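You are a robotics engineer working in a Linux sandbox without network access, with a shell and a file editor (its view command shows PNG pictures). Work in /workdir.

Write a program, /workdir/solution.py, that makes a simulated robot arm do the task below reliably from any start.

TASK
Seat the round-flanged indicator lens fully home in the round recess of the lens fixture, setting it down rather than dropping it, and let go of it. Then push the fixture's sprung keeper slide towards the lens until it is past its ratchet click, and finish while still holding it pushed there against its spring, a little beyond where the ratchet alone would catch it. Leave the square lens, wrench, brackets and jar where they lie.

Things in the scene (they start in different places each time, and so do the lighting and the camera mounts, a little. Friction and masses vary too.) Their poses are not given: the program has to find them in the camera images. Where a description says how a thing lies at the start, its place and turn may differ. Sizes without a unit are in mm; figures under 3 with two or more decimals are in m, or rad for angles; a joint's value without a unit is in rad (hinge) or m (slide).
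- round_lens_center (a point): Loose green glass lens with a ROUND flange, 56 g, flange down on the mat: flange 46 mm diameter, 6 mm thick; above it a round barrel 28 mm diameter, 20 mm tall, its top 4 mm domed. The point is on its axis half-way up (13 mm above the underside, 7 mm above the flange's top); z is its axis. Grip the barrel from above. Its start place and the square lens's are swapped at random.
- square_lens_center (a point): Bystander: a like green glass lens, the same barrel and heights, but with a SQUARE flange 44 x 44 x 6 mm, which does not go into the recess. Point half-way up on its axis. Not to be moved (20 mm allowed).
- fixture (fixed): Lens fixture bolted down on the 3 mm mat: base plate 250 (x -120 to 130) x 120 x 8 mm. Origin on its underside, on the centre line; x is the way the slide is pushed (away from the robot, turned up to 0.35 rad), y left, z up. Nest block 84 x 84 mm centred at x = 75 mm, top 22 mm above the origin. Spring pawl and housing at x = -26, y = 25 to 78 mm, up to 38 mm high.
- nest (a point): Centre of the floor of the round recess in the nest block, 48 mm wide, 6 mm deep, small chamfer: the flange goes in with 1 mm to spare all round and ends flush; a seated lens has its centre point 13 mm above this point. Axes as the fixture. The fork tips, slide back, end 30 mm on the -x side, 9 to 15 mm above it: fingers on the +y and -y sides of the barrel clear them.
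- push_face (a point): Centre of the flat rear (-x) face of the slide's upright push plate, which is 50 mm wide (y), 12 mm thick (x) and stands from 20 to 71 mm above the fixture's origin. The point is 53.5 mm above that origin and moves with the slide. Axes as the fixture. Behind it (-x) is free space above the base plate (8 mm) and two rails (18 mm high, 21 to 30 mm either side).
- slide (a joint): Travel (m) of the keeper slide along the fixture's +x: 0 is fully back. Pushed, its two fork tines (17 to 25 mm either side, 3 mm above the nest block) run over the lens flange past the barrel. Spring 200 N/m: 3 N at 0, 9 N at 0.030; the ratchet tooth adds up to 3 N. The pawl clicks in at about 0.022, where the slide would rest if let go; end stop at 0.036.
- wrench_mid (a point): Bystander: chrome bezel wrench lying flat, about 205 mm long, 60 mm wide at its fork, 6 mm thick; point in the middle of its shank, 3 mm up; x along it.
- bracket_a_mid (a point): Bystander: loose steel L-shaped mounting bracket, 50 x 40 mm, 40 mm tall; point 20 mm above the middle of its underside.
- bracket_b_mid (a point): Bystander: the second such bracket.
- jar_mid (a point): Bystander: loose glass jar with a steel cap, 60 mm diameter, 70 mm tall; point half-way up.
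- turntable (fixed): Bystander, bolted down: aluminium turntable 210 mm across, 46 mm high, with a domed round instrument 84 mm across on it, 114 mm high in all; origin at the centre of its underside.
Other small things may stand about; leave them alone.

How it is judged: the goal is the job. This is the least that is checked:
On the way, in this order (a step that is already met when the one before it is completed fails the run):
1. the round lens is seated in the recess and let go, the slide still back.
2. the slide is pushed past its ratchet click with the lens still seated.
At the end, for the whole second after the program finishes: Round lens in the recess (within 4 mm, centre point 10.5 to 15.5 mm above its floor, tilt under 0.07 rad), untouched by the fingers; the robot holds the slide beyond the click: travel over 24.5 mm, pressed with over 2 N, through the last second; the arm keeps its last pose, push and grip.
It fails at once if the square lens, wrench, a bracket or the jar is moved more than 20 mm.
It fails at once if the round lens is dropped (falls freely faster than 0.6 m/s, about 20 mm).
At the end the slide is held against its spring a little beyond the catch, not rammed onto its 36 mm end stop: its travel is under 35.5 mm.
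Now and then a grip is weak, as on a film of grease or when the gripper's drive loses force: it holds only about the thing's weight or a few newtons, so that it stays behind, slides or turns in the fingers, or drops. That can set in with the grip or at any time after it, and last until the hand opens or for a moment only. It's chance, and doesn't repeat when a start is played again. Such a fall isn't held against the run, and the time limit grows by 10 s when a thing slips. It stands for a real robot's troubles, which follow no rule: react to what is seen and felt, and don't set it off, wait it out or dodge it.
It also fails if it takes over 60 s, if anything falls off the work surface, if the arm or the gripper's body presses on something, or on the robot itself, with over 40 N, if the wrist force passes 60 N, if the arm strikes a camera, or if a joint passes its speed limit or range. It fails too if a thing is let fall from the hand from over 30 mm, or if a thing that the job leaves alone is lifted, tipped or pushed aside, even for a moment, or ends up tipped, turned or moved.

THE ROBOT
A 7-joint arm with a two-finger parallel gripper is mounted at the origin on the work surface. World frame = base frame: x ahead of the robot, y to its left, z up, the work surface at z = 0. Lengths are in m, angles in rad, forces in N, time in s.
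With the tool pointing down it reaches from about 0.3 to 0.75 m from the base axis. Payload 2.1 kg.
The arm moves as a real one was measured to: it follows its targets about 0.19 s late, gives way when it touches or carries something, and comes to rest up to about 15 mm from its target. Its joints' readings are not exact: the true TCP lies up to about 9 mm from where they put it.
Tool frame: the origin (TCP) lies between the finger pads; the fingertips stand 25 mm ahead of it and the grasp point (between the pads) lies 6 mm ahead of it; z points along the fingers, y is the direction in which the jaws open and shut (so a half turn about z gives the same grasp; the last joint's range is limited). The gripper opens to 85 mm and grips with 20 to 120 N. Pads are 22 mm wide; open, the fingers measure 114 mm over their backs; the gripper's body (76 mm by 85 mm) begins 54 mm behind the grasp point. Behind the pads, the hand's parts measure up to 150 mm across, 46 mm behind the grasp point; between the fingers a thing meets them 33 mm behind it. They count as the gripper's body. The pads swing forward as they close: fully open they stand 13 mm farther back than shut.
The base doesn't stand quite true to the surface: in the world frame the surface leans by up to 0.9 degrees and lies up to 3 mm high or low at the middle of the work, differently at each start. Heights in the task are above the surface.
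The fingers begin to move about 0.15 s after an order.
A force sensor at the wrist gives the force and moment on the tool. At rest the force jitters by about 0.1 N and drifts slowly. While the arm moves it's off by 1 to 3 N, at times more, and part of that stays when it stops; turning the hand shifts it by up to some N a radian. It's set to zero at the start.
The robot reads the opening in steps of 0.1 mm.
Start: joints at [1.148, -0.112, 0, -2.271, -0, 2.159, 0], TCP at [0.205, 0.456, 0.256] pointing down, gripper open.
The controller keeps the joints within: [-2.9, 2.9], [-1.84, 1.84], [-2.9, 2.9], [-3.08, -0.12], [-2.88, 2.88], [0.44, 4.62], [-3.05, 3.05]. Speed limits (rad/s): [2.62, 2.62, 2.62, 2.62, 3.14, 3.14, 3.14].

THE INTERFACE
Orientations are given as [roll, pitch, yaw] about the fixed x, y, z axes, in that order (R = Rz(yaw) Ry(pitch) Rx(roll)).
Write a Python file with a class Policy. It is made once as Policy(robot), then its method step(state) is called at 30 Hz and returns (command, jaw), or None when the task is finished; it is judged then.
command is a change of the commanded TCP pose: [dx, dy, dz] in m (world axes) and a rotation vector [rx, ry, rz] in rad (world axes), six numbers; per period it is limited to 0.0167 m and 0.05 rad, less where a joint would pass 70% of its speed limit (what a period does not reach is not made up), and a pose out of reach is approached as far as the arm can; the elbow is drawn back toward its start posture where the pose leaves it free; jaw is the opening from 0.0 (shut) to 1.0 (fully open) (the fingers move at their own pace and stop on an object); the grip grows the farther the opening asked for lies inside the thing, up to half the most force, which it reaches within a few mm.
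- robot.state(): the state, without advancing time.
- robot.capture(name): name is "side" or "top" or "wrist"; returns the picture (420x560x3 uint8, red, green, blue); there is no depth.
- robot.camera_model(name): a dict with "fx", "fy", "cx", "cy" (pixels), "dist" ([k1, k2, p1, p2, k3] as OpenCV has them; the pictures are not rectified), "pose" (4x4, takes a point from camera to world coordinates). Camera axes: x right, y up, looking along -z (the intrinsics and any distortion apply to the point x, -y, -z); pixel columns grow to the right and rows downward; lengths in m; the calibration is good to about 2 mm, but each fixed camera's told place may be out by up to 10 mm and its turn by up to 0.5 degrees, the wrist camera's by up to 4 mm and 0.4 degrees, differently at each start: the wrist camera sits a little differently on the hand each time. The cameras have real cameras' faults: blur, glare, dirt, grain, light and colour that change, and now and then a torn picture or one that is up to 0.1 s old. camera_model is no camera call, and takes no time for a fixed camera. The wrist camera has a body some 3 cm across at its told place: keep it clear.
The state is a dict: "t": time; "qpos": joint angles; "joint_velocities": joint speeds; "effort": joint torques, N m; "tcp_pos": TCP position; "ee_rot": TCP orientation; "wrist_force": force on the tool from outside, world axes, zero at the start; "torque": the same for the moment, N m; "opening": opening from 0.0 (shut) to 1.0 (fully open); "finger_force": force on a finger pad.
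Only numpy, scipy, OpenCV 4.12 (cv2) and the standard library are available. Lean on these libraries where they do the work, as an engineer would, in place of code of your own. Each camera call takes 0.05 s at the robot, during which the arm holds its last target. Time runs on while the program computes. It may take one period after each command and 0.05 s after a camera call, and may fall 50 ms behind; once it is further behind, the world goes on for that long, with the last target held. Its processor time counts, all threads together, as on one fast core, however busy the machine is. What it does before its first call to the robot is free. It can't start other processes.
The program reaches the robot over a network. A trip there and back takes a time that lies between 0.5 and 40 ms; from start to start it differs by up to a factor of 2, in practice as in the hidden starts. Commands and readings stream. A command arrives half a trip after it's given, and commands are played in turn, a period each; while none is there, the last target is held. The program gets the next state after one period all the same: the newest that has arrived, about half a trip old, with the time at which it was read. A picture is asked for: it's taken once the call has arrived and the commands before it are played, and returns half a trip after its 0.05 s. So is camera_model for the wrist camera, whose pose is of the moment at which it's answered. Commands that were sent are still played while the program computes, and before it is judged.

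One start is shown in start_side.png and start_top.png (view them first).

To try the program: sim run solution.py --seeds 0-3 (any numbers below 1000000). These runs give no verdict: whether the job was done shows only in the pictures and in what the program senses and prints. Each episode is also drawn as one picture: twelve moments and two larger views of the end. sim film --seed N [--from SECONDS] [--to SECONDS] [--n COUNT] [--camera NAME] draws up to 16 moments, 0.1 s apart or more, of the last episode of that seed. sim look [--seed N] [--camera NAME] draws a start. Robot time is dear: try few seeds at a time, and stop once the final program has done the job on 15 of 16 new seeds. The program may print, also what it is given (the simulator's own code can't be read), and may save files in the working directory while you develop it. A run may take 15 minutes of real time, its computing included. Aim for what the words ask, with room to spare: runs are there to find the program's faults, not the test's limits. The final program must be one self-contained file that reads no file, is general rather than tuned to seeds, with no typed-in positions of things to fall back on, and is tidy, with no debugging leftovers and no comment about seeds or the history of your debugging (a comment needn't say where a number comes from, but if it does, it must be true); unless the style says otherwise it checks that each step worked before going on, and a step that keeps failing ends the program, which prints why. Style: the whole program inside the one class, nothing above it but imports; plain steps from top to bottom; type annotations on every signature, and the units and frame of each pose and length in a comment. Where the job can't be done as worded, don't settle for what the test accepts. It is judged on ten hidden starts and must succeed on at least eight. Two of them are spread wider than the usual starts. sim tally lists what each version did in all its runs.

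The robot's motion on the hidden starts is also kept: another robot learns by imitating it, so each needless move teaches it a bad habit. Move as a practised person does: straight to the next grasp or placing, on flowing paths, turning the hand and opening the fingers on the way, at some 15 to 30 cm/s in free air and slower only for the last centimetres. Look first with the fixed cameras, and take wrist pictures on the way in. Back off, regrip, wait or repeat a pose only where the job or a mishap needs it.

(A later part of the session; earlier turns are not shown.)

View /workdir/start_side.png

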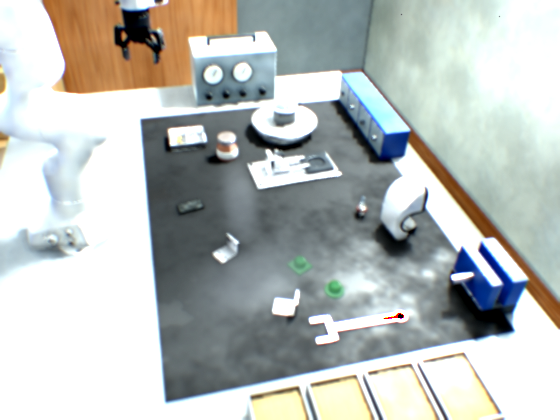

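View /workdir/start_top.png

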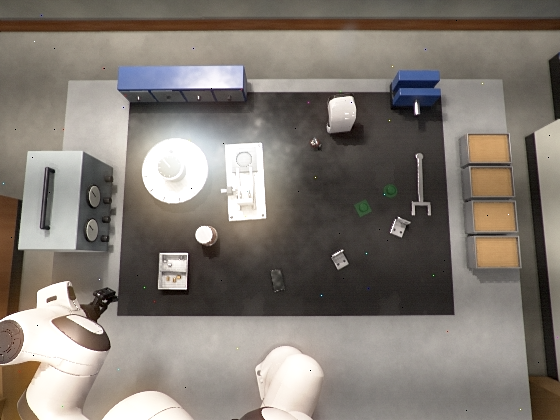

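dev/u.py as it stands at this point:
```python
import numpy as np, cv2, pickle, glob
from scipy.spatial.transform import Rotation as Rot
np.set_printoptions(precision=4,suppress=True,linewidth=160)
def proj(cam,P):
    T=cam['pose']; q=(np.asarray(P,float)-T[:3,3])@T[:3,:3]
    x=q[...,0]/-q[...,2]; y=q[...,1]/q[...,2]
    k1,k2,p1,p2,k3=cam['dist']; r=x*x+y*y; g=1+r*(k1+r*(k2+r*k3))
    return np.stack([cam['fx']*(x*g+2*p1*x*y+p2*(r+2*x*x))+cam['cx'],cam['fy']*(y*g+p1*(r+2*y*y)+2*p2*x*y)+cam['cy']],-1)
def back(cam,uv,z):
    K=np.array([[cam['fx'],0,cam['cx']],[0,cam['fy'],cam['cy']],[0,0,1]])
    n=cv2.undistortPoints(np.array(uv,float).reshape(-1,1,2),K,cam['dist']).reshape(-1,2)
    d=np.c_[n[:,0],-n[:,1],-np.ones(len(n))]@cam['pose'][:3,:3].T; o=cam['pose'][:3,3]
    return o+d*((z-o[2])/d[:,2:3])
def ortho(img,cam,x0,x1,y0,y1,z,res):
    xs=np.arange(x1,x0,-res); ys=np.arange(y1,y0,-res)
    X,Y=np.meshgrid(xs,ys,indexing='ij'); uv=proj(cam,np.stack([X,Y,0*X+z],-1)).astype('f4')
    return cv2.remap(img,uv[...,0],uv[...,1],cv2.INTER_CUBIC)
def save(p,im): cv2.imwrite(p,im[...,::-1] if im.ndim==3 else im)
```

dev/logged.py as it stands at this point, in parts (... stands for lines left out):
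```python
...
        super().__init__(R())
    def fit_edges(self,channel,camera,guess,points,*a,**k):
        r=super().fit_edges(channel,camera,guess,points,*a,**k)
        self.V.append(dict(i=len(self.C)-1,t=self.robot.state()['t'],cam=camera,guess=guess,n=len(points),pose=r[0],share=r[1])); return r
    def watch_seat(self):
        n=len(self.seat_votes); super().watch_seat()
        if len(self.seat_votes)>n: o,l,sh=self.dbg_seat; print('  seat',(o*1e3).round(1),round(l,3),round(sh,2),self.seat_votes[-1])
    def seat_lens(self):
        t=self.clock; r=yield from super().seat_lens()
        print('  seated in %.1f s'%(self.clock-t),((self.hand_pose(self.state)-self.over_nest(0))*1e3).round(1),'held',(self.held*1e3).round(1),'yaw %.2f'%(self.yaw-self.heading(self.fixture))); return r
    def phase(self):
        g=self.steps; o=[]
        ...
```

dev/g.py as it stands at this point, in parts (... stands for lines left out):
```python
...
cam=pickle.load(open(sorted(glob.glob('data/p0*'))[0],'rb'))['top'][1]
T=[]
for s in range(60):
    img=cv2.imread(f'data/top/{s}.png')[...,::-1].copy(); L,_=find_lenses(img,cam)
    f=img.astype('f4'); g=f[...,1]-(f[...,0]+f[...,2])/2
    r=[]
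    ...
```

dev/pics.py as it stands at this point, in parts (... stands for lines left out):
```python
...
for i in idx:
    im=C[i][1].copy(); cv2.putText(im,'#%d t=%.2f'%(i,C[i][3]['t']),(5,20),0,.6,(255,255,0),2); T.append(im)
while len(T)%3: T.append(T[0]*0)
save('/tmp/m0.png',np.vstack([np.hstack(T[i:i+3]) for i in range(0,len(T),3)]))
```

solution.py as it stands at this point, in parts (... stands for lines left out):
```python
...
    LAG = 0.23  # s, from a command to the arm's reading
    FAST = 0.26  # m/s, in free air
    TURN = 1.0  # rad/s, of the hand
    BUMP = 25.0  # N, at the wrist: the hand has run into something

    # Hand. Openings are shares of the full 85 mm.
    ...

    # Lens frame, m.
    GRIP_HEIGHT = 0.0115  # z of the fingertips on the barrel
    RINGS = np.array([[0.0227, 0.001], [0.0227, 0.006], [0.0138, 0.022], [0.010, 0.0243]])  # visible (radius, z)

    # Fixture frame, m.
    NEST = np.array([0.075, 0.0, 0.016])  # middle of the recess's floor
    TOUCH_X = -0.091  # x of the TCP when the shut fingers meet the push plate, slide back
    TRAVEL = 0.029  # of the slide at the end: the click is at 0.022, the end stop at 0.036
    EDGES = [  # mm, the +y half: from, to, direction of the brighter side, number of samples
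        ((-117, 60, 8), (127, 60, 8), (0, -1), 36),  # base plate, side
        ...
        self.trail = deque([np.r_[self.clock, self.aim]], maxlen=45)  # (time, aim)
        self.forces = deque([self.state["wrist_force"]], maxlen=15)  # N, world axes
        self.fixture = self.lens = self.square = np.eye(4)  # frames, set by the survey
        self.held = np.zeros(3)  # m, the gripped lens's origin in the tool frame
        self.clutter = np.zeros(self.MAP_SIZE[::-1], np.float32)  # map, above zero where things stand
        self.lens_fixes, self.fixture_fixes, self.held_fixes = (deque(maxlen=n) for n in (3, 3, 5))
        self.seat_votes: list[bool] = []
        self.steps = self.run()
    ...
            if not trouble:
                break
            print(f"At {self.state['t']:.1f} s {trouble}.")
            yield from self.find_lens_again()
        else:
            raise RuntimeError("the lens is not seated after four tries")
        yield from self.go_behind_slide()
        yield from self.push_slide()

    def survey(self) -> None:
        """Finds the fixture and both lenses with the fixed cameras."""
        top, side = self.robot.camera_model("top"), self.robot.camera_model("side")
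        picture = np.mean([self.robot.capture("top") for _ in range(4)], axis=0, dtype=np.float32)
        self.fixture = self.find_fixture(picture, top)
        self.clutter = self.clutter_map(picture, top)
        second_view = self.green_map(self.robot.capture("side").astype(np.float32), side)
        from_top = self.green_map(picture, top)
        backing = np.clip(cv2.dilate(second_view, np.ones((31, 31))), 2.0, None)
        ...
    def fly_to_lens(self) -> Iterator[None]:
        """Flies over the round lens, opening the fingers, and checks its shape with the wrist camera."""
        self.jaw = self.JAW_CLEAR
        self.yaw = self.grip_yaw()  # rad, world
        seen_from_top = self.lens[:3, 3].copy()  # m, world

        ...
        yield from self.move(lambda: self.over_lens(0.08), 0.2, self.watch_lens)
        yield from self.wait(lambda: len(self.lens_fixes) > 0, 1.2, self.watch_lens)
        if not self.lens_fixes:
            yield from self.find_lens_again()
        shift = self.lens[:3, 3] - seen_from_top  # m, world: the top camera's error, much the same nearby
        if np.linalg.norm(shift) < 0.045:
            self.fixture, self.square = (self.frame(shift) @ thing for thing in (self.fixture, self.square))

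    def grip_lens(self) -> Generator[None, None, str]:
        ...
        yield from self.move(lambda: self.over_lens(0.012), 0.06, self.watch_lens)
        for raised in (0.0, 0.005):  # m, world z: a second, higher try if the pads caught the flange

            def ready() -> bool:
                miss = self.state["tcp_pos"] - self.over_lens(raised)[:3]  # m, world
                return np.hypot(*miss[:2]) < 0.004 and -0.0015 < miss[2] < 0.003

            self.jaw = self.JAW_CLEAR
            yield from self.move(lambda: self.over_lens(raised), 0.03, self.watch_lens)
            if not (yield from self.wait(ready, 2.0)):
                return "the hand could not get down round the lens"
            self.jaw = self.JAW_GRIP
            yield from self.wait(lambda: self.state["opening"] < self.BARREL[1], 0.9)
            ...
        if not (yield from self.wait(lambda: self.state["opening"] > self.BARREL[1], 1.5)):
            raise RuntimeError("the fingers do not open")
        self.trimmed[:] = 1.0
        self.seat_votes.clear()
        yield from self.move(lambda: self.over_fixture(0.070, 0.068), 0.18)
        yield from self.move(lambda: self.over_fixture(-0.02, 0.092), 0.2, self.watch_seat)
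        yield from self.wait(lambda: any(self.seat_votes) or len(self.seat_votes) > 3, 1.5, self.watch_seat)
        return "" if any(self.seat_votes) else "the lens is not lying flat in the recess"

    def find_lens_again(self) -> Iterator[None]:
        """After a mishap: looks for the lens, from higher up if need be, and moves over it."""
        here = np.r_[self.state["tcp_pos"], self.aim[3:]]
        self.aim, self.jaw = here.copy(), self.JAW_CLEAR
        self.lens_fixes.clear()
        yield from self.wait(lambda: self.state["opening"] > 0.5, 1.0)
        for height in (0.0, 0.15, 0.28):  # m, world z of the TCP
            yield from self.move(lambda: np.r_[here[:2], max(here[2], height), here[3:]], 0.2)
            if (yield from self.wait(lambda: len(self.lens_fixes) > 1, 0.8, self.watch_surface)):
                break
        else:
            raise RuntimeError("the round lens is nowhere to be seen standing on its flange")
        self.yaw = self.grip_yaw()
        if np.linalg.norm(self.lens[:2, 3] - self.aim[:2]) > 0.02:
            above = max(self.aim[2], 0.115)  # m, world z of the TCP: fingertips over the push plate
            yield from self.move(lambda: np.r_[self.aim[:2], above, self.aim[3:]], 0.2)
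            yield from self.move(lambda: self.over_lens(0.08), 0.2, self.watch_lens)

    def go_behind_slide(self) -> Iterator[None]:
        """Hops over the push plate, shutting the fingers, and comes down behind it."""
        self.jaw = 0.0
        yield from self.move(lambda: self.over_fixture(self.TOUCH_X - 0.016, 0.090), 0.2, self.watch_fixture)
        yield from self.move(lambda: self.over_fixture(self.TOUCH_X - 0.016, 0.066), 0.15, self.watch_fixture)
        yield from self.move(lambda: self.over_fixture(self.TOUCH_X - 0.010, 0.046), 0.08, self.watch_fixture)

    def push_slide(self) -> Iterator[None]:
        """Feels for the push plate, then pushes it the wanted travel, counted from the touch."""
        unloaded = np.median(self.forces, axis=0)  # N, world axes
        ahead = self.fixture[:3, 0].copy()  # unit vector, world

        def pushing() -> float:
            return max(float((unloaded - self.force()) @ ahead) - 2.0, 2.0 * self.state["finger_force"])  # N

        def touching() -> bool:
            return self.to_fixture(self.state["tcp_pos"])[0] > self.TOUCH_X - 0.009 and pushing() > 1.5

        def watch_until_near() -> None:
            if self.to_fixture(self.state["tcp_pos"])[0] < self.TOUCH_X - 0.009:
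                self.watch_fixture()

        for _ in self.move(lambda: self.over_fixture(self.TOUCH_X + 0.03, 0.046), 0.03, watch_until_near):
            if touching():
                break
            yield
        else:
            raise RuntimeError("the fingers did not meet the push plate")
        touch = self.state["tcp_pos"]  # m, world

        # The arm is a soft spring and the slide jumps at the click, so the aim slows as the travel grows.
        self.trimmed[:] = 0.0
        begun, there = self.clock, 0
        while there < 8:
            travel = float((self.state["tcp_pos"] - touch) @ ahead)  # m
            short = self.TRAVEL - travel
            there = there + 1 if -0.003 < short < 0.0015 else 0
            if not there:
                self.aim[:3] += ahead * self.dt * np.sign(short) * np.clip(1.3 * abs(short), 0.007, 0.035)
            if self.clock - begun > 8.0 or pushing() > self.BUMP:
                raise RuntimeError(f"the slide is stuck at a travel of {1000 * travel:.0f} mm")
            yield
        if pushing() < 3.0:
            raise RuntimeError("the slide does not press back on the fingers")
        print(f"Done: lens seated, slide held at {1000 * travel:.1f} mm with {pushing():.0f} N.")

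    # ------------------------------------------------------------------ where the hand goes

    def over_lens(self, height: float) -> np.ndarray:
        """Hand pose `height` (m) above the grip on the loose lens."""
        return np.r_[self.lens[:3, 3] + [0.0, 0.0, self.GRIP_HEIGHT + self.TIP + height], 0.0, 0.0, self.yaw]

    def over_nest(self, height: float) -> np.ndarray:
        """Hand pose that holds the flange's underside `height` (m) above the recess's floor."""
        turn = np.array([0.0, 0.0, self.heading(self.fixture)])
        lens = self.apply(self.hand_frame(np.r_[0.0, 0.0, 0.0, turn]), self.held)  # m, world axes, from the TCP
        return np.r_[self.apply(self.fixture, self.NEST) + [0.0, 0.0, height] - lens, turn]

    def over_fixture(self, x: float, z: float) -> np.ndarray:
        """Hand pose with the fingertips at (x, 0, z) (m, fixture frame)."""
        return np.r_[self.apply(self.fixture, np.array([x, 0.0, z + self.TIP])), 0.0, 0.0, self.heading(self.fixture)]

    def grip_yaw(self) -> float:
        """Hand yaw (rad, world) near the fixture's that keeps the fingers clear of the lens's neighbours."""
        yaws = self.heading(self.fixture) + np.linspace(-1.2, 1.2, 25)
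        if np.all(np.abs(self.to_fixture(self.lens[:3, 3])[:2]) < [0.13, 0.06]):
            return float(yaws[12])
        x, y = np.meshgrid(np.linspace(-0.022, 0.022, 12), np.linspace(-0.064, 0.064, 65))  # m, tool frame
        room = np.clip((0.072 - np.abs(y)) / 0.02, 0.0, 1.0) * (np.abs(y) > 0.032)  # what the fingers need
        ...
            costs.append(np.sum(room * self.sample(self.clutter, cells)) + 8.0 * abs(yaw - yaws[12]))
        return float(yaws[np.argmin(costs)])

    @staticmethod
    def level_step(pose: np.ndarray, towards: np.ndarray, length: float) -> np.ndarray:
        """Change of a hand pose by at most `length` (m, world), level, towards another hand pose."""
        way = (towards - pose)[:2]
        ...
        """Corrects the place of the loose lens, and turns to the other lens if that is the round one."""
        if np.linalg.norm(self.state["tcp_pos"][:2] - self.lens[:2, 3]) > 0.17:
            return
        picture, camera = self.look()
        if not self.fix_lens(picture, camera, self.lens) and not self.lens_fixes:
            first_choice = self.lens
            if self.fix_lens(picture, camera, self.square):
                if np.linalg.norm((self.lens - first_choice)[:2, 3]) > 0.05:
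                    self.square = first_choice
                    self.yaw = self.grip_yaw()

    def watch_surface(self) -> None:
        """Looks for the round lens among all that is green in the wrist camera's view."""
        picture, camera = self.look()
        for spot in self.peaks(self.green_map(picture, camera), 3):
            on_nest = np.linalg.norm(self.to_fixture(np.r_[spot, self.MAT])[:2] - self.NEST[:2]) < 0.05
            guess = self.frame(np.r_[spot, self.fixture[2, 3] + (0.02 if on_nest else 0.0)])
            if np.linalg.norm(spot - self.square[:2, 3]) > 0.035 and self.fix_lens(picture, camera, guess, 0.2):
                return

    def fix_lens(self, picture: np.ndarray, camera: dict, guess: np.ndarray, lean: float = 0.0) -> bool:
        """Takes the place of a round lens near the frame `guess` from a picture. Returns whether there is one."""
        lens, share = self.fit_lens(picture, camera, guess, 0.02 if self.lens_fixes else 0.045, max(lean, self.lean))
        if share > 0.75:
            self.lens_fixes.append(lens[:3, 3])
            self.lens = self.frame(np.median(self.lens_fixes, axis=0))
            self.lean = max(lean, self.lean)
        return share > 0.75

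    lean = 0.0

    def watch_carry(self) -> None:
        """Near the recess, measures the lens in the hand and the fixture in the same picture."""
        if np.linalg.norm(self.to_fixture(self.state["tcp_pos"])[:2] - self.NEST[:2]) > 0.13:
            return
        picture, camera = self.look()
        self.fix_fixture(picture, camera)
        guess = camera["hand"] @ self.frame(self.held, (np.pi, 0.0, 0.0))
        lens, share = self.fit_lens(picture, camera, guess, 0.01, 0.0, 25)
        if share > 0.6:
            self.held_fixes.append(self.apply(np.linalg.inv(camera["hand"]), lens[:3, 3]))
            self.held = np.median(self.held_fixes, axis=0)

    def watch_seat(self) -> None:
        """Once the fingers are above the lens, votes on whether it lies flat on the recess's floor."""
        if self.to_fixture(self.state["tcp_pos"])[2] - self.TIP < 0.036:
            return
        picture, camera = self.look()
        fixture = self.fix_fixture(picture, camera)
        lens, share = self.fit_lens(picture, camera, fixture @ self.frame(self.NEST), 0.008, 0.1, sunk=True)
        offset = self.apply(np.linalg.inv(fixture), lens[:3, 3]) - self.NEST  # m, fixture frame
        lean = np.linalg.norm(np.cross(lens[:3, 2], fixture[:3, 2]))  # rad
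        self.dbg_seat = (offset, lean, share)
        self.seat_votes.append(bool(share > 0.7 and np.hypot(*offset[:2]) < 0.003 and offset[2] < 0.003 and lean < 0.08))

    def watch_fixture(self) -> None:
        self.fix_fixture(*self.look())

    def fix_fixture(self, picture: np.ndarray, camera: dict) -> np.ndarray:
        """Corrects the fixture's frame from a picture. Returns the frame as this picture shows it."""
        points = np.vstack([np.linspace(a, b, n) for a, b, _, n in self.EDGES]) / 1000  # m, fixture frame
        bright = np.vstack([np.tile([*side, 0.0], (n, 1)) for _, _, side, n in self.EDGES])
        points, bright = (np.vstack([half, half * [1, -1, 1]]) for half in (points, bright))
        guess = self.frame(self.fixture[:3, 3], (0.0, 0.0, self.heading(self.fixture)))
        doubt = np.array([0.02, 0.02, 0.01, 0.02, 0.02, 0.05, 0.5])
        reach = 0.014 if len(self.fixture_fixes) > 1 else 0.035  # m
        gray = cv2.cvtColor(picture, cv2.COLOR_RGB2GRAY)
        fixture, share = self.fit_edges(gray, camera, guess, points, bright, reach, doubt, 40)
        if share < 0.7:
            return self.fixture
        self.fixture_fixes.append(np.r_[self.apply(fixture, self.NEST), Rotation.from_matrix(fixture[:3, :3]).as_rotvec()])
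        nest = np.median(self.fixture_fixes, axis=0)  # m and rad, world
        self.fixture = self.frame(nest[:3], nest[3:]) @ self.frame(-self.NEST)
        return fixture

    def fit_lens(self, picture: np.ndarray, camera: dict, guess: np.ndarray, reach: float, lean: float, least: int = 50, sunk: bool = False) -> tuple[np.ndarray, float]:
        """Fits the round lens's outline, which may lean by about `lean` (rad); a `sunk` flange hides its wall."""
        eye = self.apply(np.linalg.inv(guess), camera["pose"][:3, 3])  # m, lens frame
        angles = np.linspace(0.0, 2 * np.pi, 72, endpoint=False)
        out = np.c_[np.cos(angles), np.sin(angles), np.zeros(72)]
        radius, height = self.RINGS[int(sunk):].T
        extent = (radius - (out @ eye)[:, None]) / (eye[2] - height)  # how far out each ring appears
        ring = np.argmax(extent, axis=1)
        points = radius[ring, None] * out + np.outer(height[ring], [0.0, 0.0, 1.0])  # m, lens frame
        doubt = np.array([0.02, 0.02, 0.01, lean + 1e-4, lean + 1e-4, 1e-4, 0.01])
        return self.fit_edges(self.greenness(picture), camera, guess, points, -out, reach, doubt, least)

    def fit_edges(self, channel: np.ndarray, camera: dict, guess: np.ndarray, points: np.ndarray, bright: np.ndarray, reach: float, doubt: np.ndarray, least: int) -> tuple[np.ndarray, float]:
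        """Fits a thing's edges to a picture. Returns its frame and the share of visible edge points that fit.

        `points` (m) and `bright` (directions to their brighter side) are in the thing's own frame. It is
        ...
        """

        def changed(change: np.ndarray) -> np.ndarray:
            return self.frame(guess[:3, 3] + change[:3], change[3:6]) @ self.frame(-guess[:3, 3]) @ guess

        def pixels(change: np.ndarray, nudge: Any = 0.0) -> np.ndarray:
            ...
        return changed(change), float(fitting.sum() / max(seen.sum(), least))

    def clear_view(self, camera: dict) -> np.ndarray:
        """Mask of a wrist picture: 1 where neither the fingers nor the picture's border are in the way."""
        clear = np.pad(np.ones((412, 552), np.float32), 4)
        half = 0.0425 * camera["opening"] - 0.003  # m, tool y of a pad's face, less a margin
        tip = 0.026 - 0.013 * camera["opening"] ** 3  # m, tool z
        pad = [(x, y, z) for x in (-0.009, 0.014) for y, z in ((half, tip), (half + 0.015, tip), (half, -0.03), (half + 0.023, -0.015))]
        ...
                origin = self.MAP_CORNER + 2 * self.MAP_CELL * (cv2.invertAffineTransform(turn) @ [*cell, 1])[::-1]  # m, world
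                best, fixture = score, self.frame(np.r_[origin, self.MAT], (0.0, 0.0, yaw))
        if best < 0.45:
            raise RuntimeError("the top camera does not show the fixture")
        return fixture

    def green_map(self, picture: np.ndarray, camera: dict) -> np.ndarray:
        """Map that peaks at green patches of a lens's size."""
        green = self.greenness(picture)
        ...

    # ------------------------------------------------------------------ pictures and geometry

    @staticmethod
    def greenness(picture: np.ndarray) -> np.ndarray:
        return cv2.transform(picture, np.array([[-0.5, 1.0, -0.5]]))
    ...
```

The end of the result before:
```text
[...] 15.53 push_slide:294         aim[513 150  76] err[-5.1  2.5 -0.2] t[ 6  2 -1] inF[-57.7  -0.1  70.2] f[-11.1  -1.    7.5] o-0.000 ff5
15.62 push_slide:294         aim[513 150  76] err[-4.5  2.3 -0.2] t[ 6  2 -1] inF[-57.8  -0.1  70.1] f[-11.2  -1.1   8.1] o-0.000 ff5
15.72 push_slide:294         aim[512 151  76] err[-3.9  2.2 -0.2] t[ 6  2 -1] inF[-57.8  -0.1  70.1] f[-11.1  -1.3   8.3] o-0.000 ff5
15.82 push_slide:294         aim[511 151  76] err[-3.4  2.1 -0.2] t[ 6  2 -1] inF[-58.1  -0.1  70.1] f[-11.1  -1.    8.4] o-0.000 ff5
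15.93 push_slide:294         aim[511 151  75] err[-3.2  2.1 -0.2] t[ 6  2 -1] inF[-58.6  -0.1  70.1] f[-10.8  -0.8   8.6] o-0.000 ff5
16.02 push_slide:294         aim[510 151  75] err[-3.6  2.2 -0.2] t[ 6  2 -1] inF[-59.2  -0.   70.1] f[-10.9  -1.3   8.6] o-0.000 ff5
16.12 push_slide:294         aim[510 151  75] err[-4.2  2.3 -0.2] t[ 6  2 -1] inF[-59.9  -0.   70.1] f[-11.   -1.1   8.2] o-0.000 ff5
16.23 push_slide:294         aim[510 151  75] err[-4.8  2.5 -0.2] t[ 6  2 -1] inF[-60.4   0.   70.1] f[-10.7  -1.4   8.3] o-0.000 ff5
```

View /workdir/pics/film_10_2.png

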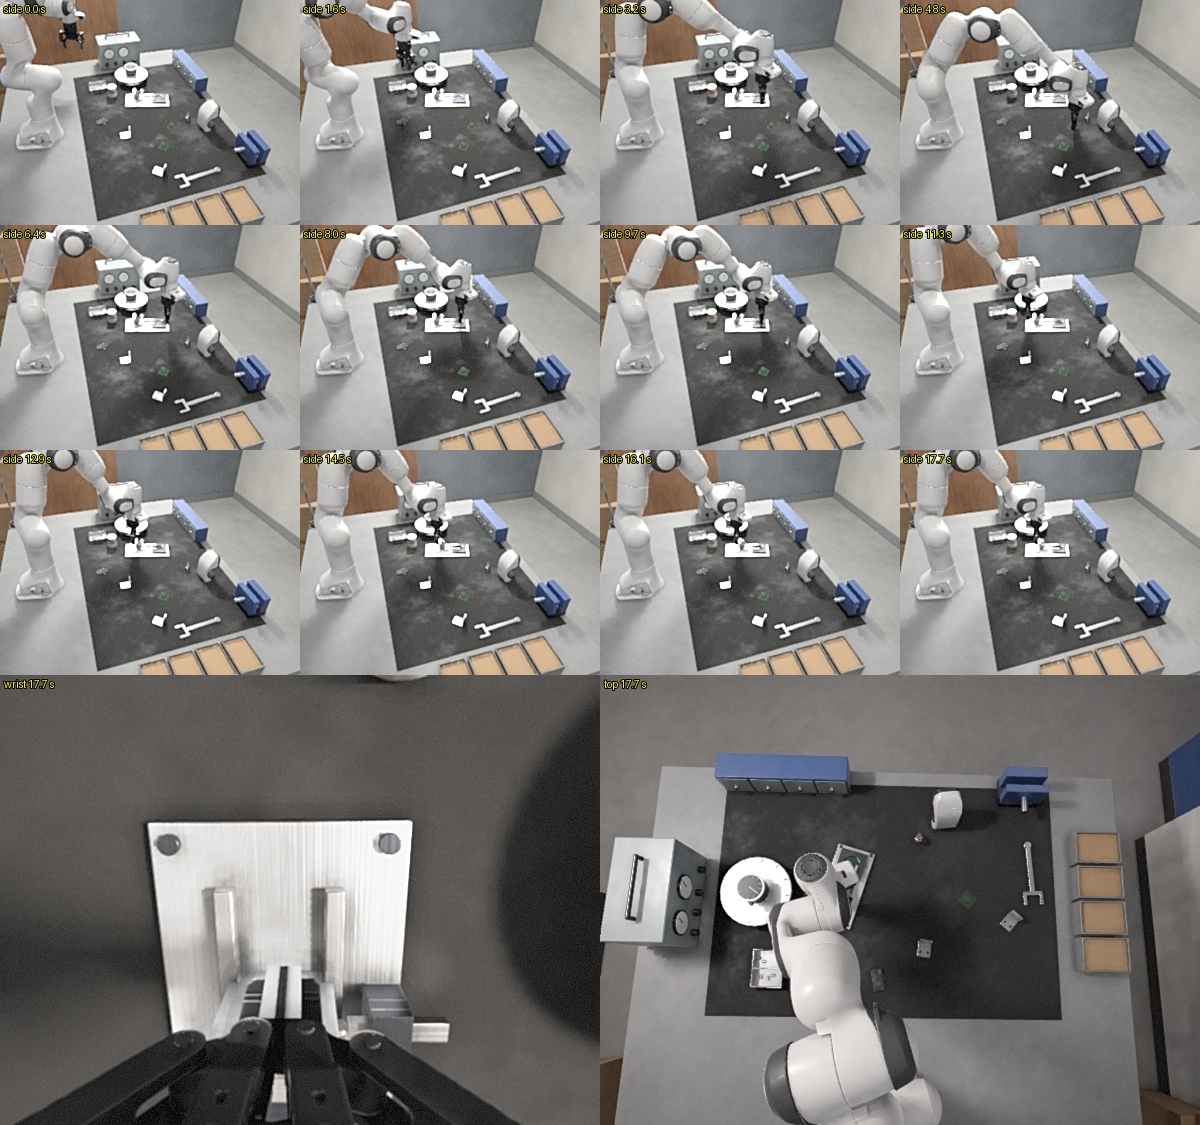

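```bash
cd /workdir; python3 - <<'E'
s=open('solution.py').read()
def rep(a,b):
    global s
    assert s.count(a)==1,(s.count(a),a); s=s.replace(a,b)
def between(a,b,new):
    global s
    i=s.index(a); j=s.index(b,i); s=s[:i]+new+s[j:]
rep("BUMP = 25.0","BUMP = 30.0")
rep("TRAVEL = 0.029 ","TRAVEL = 0.0285 ")
rep("""        self.held = np.zeros(3)""","""        self.grip_yaw = self.fixture_yaw = 0.0  # rad, world: the hand's yaw at the lens and at the fixture
        self.lean = 0.0  # rad, how far from upright the loose lens is expected to be
        self.held = np.zeros(3)""")
rep("(deque(maxlen=n) for n in (3, 3, 5))","(deque(maxlen=3) for _ in range(3))")
rep("""            yield from self.find_lens_again()
        else:
            raise RuntimeError("the lens is not seated after four tries")""","""            yield from self.find_lens_again()
            if (yield from self.lies_in_recess()):
                break
        else:
            raise RuntimeError("the lens is not seated after four tries")""")
rep("""        self.fixture = self.find_fixture(picture, top)
""","""        self.fixture = self.find_fixture(picture, top)
        self.fixture_yaw = self.heading(self.fixture)
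""")
s=s.replace("self.yaw = self.grip_yaw()","self.grip_yaw = self.clear_yaw()").replace("def grip_yaw(","def clear_yaw(").replace("self.clear_yaw()  # rad, world","self.clear_yaw()")
rep("""            def ready() -> bool:
                miss = self.state["tcp_pos"] - self.over_lens(raised)[:3]  # m, world
                return np.hypot(*miss[:2]) < 0.004 and -0.0015 < miss[2] < 0.003
""","""            def ready() -> bool:
                miss = self.state["tcp_pos"] - self.over_lens(raised)[:3]  # m, world
                return np.hypot(*miss[:2]) < 0.004 and -0.0015 < miss[2] < 0.003
""")
rep("""            if not (yield from self.wait(ready, 2.0)):
""","""            yield from self.wait(lambda: ready() or self.force()[2] > 10.0, 2.5)
            if not ready():
""")
rep("""        self.seat_votes.clear()
        yield from self.move(lambda: self.over_fixture(0.070, 0.068), 0.18)
        yield from self.move(lambda: self.over_fixture(-0.02, 0.092), 0.2, self.watch_seat)
""","""        self.seat_votes.clear()
        yield from self.move(lambda: self.over_fixture(0.070, 0.070), 0.18)
        yield from self.move(lambda: self.over_fixture(-0.02, 0.095), 0.2, self.watch_seat)
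""")
between("    def find_lens_again","    # ------------------------------------------------------------------ where the hand",'''    def find_lens_again(self) -> Iterator[None]:
        """After a mishap: stops, looks for the lens, from higher up if need be, and moves over it."""
        stop = np.r_[self.blended(0.0)[:3], 0.0, 0.0, self.aim[5]]
        self.aim, self.jaw, self.lean = stop.copy(), self.JAW_CLEAR, 0.2
        self.lens_fixes.clear()
        for height in (0.10, 0.17, 0.28):  # m, world z of the TCP
            lookout = np.r_[stop[:2], max(stop[2], height), stop[3:]]
            yield from self.move(lambda: lookout, 0.2)
            yield from self.wait(lambda: self.state["opening"] > 0.55 and self.state["tcp_pos"][2] > height - 0.02, 1.0)
            if (yield from self.wait(lambda: len(self.lens_fixes) > 1, 1.0, self.watch_surface)):
                break
        else:
            raise RuntimeError("the round lens is nowhere to be seen standing on its flange")
        self.grip_yaw = self.clear_yaw()
        if np.linalg.norm(self.lens[:2, 3] - self.aim[:2]) > 0.02:
            above = max(self.aim[2], 0.125)  # m, world z of the TCP: fingertips higher than the push plate
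            yield from self.move(lambda: np.r_[self.aim[:2], above, self.aim[3:]], 0.2)
            yield from self.move(lambda: self.over_lens(0.08), 0.2, self.watch_lens)

    def lies_in_recess(self) -> Generator[None, None, bool]:
        """After a mishap: whether the lens has come to lie in the recess by itself."""
        self.seat_votes.clear()
        if np.linalg.norm((self.to_fixture(self.lens[:3, 3]) - self.NEST)[:2]) < 0.006:
            yield from self.wait(lambda: len(self.seat_votes) > 1, 1.0, self.watch_seat)
        return self.seat_votes == [True, True]

    def go_behind_slide(self) -> Iterator[None]:
        """Hops over the push plate, shutting the fingers, and comes down behind it."""
        self.jaw = 0.0
        yield from self.move(lambda: self.over_fixture(-0.02, 0.095), 0.2)
        yield from self.move(lambda: self.over_fixture(self.TOUCH_X - 0.017, 0.095), 0.2, self.watch_fixture)
        yield from self.move(lambda: self.over_fixture(self.TOUCH_X - 0.017, 0.066), 0.15, self.watch_fixture)
        yield from self.move(lambda: self.over_fixture(self.TOUCH_X - 0.009, 0.046), 0.08, self.watch_fixture)

    def push_slide(self) -> Iterator[None]:
        """Feels for the push plate, then pushes it past the click to the wanted travel, counted from the touch."""
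        unloaded = np.median(self.forces, axis=0)  # N, world axes
        ahead = self.fixture[:3, 0].copy()  # unit vector, world

        def push() -> float:  # N: felt by the pads, or failing that at the wrist, less its drift
            return max(2.0 * self.state["finger_force"], float((unloaded - self.force()) @ ahead) - 2.5)

        def place() -> np.ndarray:  # m, fixture frame: the fingertips, from where they should touch
            return self.to_fixture(self.state["tcp_pos"]) - [self.TOUCH_X, 0.0, 0.046 + self.TIP]

        def watch_until_near() -> None:
            if place()[0] < -0.009 or place()[2] > 0.015:
                self.watch_fixture()

        for _ in self.move(lambda: self.over_fixture(self.TOUCH_X + 0.035, 0.046), 0.03, watch_until_near):
            if place()[0] > -0.012 and place()[2] < 0.015 and push() > 1.5:
                break
            yield
        else:
            raise RuntimeError("the fingers did not meet the push plate")
        touch = self.state["tcp_pos"]  # m, world

        def travel() -> float:  # m
            return float((self.state["tcp_pos"] - touch) @ ahead)

        def lean_on(speed: float, deadline: float) -> None:  # m/s along the slide; s, on the clock
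            self.aim[:3] += ahead * speed * self.dt
            if self.clock > deadline or push() > self.BUMP:
                raise RuntimeError(f"the slide is stuck at a travel of {1000 * travel():.0f} mm")

        # The arm is a soft spring: it winds up on the ratchet's tooth, and is eased off as the slide jumps.
        self.trimmed[:] = 0.0
        deadline, hardest = self.clock + 9.0, 0.0
        while travel() < 0.020 and not (travel() > 0.013 and push() < hardest - 2.0):
            hardest = max(hardest, push())
            lean_on(max(1.3 * (self.TRAVEL - travel()), 0.01), deadline)
            yield
        self.trim[:3] -= 0.008 * ahead
        yield from self.wait(lambda: False, 0.4)
        steady = 0
        while steady < 5:
            speed = 0.012 * (travel() < self.TRAVEL - 0.002) - 0.012 * (travel() > self.TRAVEL + 0.004)  # m/s
            steady = 0 if speed else steady + 1
            lean_on(speed, deadline)
            yield
        if push() < 3.0:
            raise RuntimeError("the slide does not press back on the fingers")
        print(f"Done: lens seated, slide held at {1000 * travel():.1f} mm with {push():.0f} N.")

''')
between('''        """Hand pose `height` (m) above the grip on the loose lens."""''',"    def clear_yaw",'''        """Hand pose `height` (m) up the loose lens's axis from the grip on its barrel."""
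        x, y, z = self.apply(self.frame(np.zeros(3), (0.0, 0.0, -self.grip_yaw)), self.lens[:3, 2])
        tcp = self.apply(self.lens, np.array([0.0, 0.0, self.GRIP_HEIGHT + self.TIP + height]))  # m, world
        return np.r_[tcp, -np.arcsin(y), np.arctan2(x, z), self.grip_yaw]

    def over_nest(self, height: float) -> np.ndarray:
        """Hand pose that holds the flange's underside `height` (m) above the recess's floor."""
        turn = np.array([0.0, 0.0, self.fixture_yaw])
        lens = self.apply(self.hand_frame(np.r_[0.0, 0.0, 0.0, turn]), self.held)  # m, world axes, from the TCP
        return np.r_[self.apply(self.fixture, self.NEST) + [0.0, 0.0, height] - lens, turn]

    def over_fixture(self, x: float, z: float) -> np.ndarray:
        """Hand pose with the fingertips at (x, 0, z) (m, fixture frame)."""
        return np.r_[self.apply(self.fixture, np.array([x, 0.0, z + self.TIP])), 0.0, 0.0, self.fixture_yaw]

''')
rep("yaws = self.heading(self.fixture) + np","yaws = self.fixture_yaw + np")
between("        picture, camera = self.look()\n        if not self.fix_lens(picture, camera, self.lens) and","    def watch_carry",'''        picture, camera = self.look()
        if self.lens_fixes:
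            self.fix_lens(picture, camera, self.lens)
            return
        first, second = self.lens, self.square
        if self.fix_lens(picture, camera, first) or self.fix_lens(picture, camera, second):
            if np.linalg.norm((self.lens - second)[:2, 3]) < np.linalg.norm((self.lens - first)[:2, 3]):
                self.square, self.grip_yaw = first, self.clear_yaw()

    def watch_surface(self) -> None:
        """Looks for the round lens among all that is green in the wrist camera's view."""
        picture, camera = self.look()
        if self.lens_fixes and self.fix_lens(picture, camera, self.lens):
            return
        self.lens_fixes.clear()
        for spot in self.peaks(self.green_map(picture, camera), 3):
            if np.linalg.norm(spot - self.square[:2, 3]) > 0.035:
                if self.fix_lens(picture, camera, self.frame(np.r_[spot, self.MAT + 0.01])):
                    return

    def fix_lens(self, picture: np.ndarray, camera: dict, guess: np.ndarray) -> bool:
        """Corrects the loose lens's frame if a picture shows a round lens near the frame `guess`."""
        lens, share = self.fit_lens(picture, camera, guess, 0.02 if self.lens_fixes else 0.045, self.lean)
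        if self.lean and share > 0.2:  # the outline itself changes with the lean, so fit it afresh
            lens, share = self.fit_lens(picture, camera, lens, 0.004, self.lean)
        if share < 0.75:
            return False
        self.lens_fixes.append(np.r_[lens[:3, 3], np.cross([0.0, 0.0, 1.0], lens[:3, 2])])
        fix = np.median(self.lens_fixes, axis=0)  # m and rad, world
        self.lens = self.frame(fix[:3], fix[3:] * (np.linalg.norm(fix[3:]) > 0.06))
        return True

''')
rep("lens, share = self.fit_lens(picture, camera, fixture @ self.frame(self.NEST), 0.008, 0.1, sunk=True)","lens, share = self.fit_lens(picture, camera, fixture @ self.frame(self.NEST), 0.008, 0.1, wall=0.003)")
rep("offset[2] < 0.003 and","offset[2] < 0.0035 and")
between("    def fix_fixture","        eye = self.apply",'''    def fix_fixture(self, picture: np.ndarray, camera: dict) -> np.ndarray:
        """Corrects the fixture's frame from a wrist picture. Returns the frame as this picture shows it.

        The hand's yaw reading is off by some degrees. So the fixture's frame keeps the heading that the
        top camera gave it, and the heading seen here becomes the yaw that lines the hand up with it.
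        """
        heading, tcp = self.heading(self.fixture), camera["hand"][:3, 3]  # rad and m, world
        level = self.frame(self.fixture[:3, 3], (0.0, 0.0, heading))
        guess = self.turned(level, tcp, (0.0, 0.0, self.fixture_yaw - heading))
        seen, share = self.fit_fixture(picture, camera, guess, 0.014 if len(self.fixture_fixes) > 1 else 0.035)
        if share < 0.62:
            return guess
        fixture = self.turned(seen, tcp, (0.0, 0.0, heading - self.heading(seen)))
        angles = Rotation.from_matrix(fixture[:3, :3]).as_euler("xyz")
        self.fixture_fixes.append(np.r_[self.apply(fixture, self.NEST), angles, self.heading(seen)])
        fix = np.median(self.fixture_fixes, axis=0)  # m and rad, world
        self.fixture = self.frame(fix[:3], Rotation.from_euler("xyz", fix[3:6]).as_rotvec()) @ self.frame(-self.NEST)
        self.fixture_yaw = fix[6]
        return seen

    def fit_fixture(self, picture: np.ndarray, camera: dict, guess: np.ndarray, reach: float) -> tuple[np.ndarray, float]:
        """Fits the fixture's edges within `reach` (m) of the frame `guess`. Returns as `fit_edges` does."""
        points = np.vstack([np.linspace(a, b, n) for a, b, _, n in self.EDGES]) / 1000  # m, fixture frame
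        bright = np.vstack([np.tile([*side, 0.0], (n, 1)) for _, _, side, n in self.EDGES])
        points, bright = (np.vstack([half, half * [1, -1, 1]]) for half in (points, bright))
        doubt = np.array([0.02, 0.02, 0.01, 0.02, 0.02, 0.05, 0.5])
        return self.fit_edges(cv2.cvtColor(picture, cv2.COLOR_RGB2GRAY), camera, guess, points, bright, reach, doubt, 40)

    def fit_lens(self, picture: np.ndarray, camera: dict, guess: np.ndarray, reach: float, lean: float, least: int = 50, wall: float = 0.005) -> tuple[np.ndarray, float]:
        """Fits the round lens's outline, given its likely `lean` (rad) and how much of the flange's `wall` (m) shows."""
''')
rep("radius, height = self.RINGS[int(sunk):].T","radius, height = np.vstack([self.RINGS[0] - [0.0, wall], self.RINGS]).T")
rep("RINGS = np.array([[0.0227, 0.001], [0.0227, 0.006],","RINGS = np.array([[0.0227, 0.006],")
rep("return self.frame(guess[:3, 3] + change[:3], change[3:6]) @ self.frame(-guess[:3, 3]) @ guess","return self.frame(change[:3]) @ self.turned(guess, guess[:3, 3], change[3:6])")
rep('''"""Mask of a wrist picture: 1 where neither the fingers nor the picture's border are in the way."""
        clear = np.pad(np.ones((412, 552), np.float32), 4)
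''','''"""Mask of a picture: 1 where neither its border nor, for the wrist camera, the fingers are in the way."""
        clear = np.pad(np.ones((412, 552), np.float32), 4)
        if "hand" not in camera:
            return clear
''')
rep('''            raise RuntimeError("the top camera does not show the fixture")
        return fixture
''','''            raise RuntimeError("the top camera does not show the fixture")
        yaw = self.heading(self.fit_fixture(picture, camera, fixture, 0.004)[0])
        return self.frame(fixture[:3, 3], (0.0, 0.0, yaw))
''')
rep('''    @staticmethod
    def heading(''','''    def turned(self, frame: np.ndarray, pivot: np.ndarray, turn: Any) -> np.ndarray:
        """A frame turned about a point (m, world) by a rotation vector (rad, world axes)."""
        return self.frame(pivot, turn) @ self.frame(-pivot) @ frame

    @staticmethod
    def heading(''')
open('solution.py','w').write(s)
E
sed -i "s/self.yaw-self.heading(self.fixture))/(self.grip_yaw-self.heading(self.fixture))+' twist %.3f'%(self.fixture_yaw-self.heading(self.fixture)))/; s/'yaw %.2f'%((self/'yaw %.2f'%((self/" dev/logged.py
python3 - <<'E'
s=open('/workdir/dev/logged.py').read()
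i=s.index("'yaw %.2f'"); j=s.index("; return r",i)
s=s[:i]+"'yaw %.2f twist %.3f'%(self.grip_yaw-self.heading(self.fixture),self.fixture_yaw-self.heading(self.fixture)))"+s[j:]
open('/workdir/dev/logged.py','w').write(s)
E
cat > dev/offl.py <<'E'
from u import *
import sys,time; sys.path.insert(0,'.')
from solution import Policy
from collections import deque
P=Policy.__new__(Policy)
for f in sorted(glob.glob('data/r_*')):
    L,V,C,mount,wrist=pickle.load(open(f,'rb'))
    top=np.mean([c[1] for c in C[:4]],0,dtype='f4'); F=P.find_fixture(top,C[0][4]); sp=P.peaks(P.green_map(top,C[0][4]),2); sp.sort(key=lambda s:P.cornerness(top,C[0][4],s))
    print(f,'top yaw %.3f'%P.heading(F),'wrist %.3f'%P.heading([v for v in V if v['n']>150][10]['pose']))
    sq=[]
    for v in V:
        if 'hand' not in v['cam']: continue
        im=C[v['i']][1].astype('f4'); c=v['cam']
        if v['n']<150 and v['t']<7:
            g=P.frame(np.r_[sp[1],.003]); p,s=P.fit_lens(im,c,g,.03,.2); p,s2=P.fit_lens(im,c,p,.004,.2); sq.append(round(max(s,s2),2))
        if v['n']>150:
            X=P.apply(np.linalg.inv(v['pose']),c['hand'][:3,3])
            if c['opening']>.55 and X[2]>.058:
                p,s2=P.fit_lens(im,c,v['pose']@P.frame(P.NEST),.008,.1,wall=.003); X=np.linalg.inv(v['pose'])@p; print('  seat',round(s2,2),((X[:3,3]-P.NEST)*1e3).round(1),X[:2,2])
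    print('  square shares',sq)
# grasp yaw on start pictures
cam=pickle.load(open(sorted(glob.glob('data/p0*'))[0],'rb'))['top'][1]; T=[]
for s in range(60):
    img=cv2.imread(f'data/top/{s}.png')[...,::-1].astype('f4'); P.fixture=P.find_fixture(img,cam);P.fixture_yaw=P.heading(P.fixture);P.clutter=P.clutter_map(img,cam)
    sp=P.peaks(P.green_map(img,cam),2); sp.sort(key=lambda s:P.cornerness(img,cam,s)); P.lens=P.frame(np.r_[sp[0],.003]); y=P.clear_yaw()
    o=np.ascontiguousarray(P.surface_map(img,cam,.018).astype('u1')); o[...,0]=np.maximum(o[...,0],P.clutter*255)
    c=(sp[0]-P.MAP_CORNER)/P.MAP_CELL; z=complex(*c)+np.array([-7-21j,7-21j,7+21j,-7+21j])*np.exp(1j*y); cv2.polylines(o,[np.c_[z.imag,z.real].round().astype('i4')],True,(0,255,255))
    t=cv2.resize(cv2.getRectSubPix(o,(110,110),(c[1],c[0]))[::-1,::-1],(176,176)); cv2.putText(t,'%d %.1f'%(s,y-P.fixture_yaw),(2,12),0,.45,(255,255,0)); T.append(t)
save('/tmp/m0.png',np.vstack([np.hstack(T[i*10:i*10+10]) for i in range(6)]))
E
python3 dev/offl.py
```

View /tmp/m0.png

```text
data/r_1799214463856.pkl top yaw -0.300 wrist -0.241
  seat 1.0 [1.  0.2 0.5] [-0.0266 -0.0085]
  seat 0.99 [0.5 0.3 1.3] [-0.0203 -0.0205]
  square shares [0.64, 0.64, 0.57, 0.57, 0.6, 0.49, 0.43, 0.46, 0.44, 0.47, 0.54, 0.0, 0.0, 0.0]
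data/r_1799214464815.pkl top yaw 0.057 wrist 0.108
  seat 1.0 [ 0.  -0.   0.3] [-0.0058  0.0075]
  seat 1.0 [-0.  -0.   0.4] [0.0024 0.0036]
  square shares [0.18, 0.0, 0.0, 0.0, 0.0, 0.0, 0.0, 0.0]
data/r_1799214465157.pkl top yaw 0.314 wrist 0.364
  seat 0.79 [ 0.6 -0.4  2.4] [-0.0052 -0.0277]
  seat 1.0 [ 0.7 -0.3  0.6] [-0.0124  0.0054]
  seat 1.0 [-0.1 -0.4  2.2] [-0.0072  0.0226]
  square shares [0.0, 0.0, 0.0, 0.0, 0.0, 0.0, 0.0, 0.0, 0.0, 0.0]
data/r_1799214465274.pkl top yaw -0.291 wrist -0.241
  seat 1.0 [ 0.7 -0.1 -0.3] [-0.0077  0.0291]
  seat 1.0 [ 0.6 -0.1 -0.1] [-0.0023  0.0223]
  seat 1.0 [0.4 0.  1. ] [-0.0101  0.0208]
  square shares [0.0, 0.0, 0.38, 0.38, 0.52, 0.54, 0.48, 0.44, 0.22, 0.0, 0.0, 0.0, 0.0, 0.0]
```

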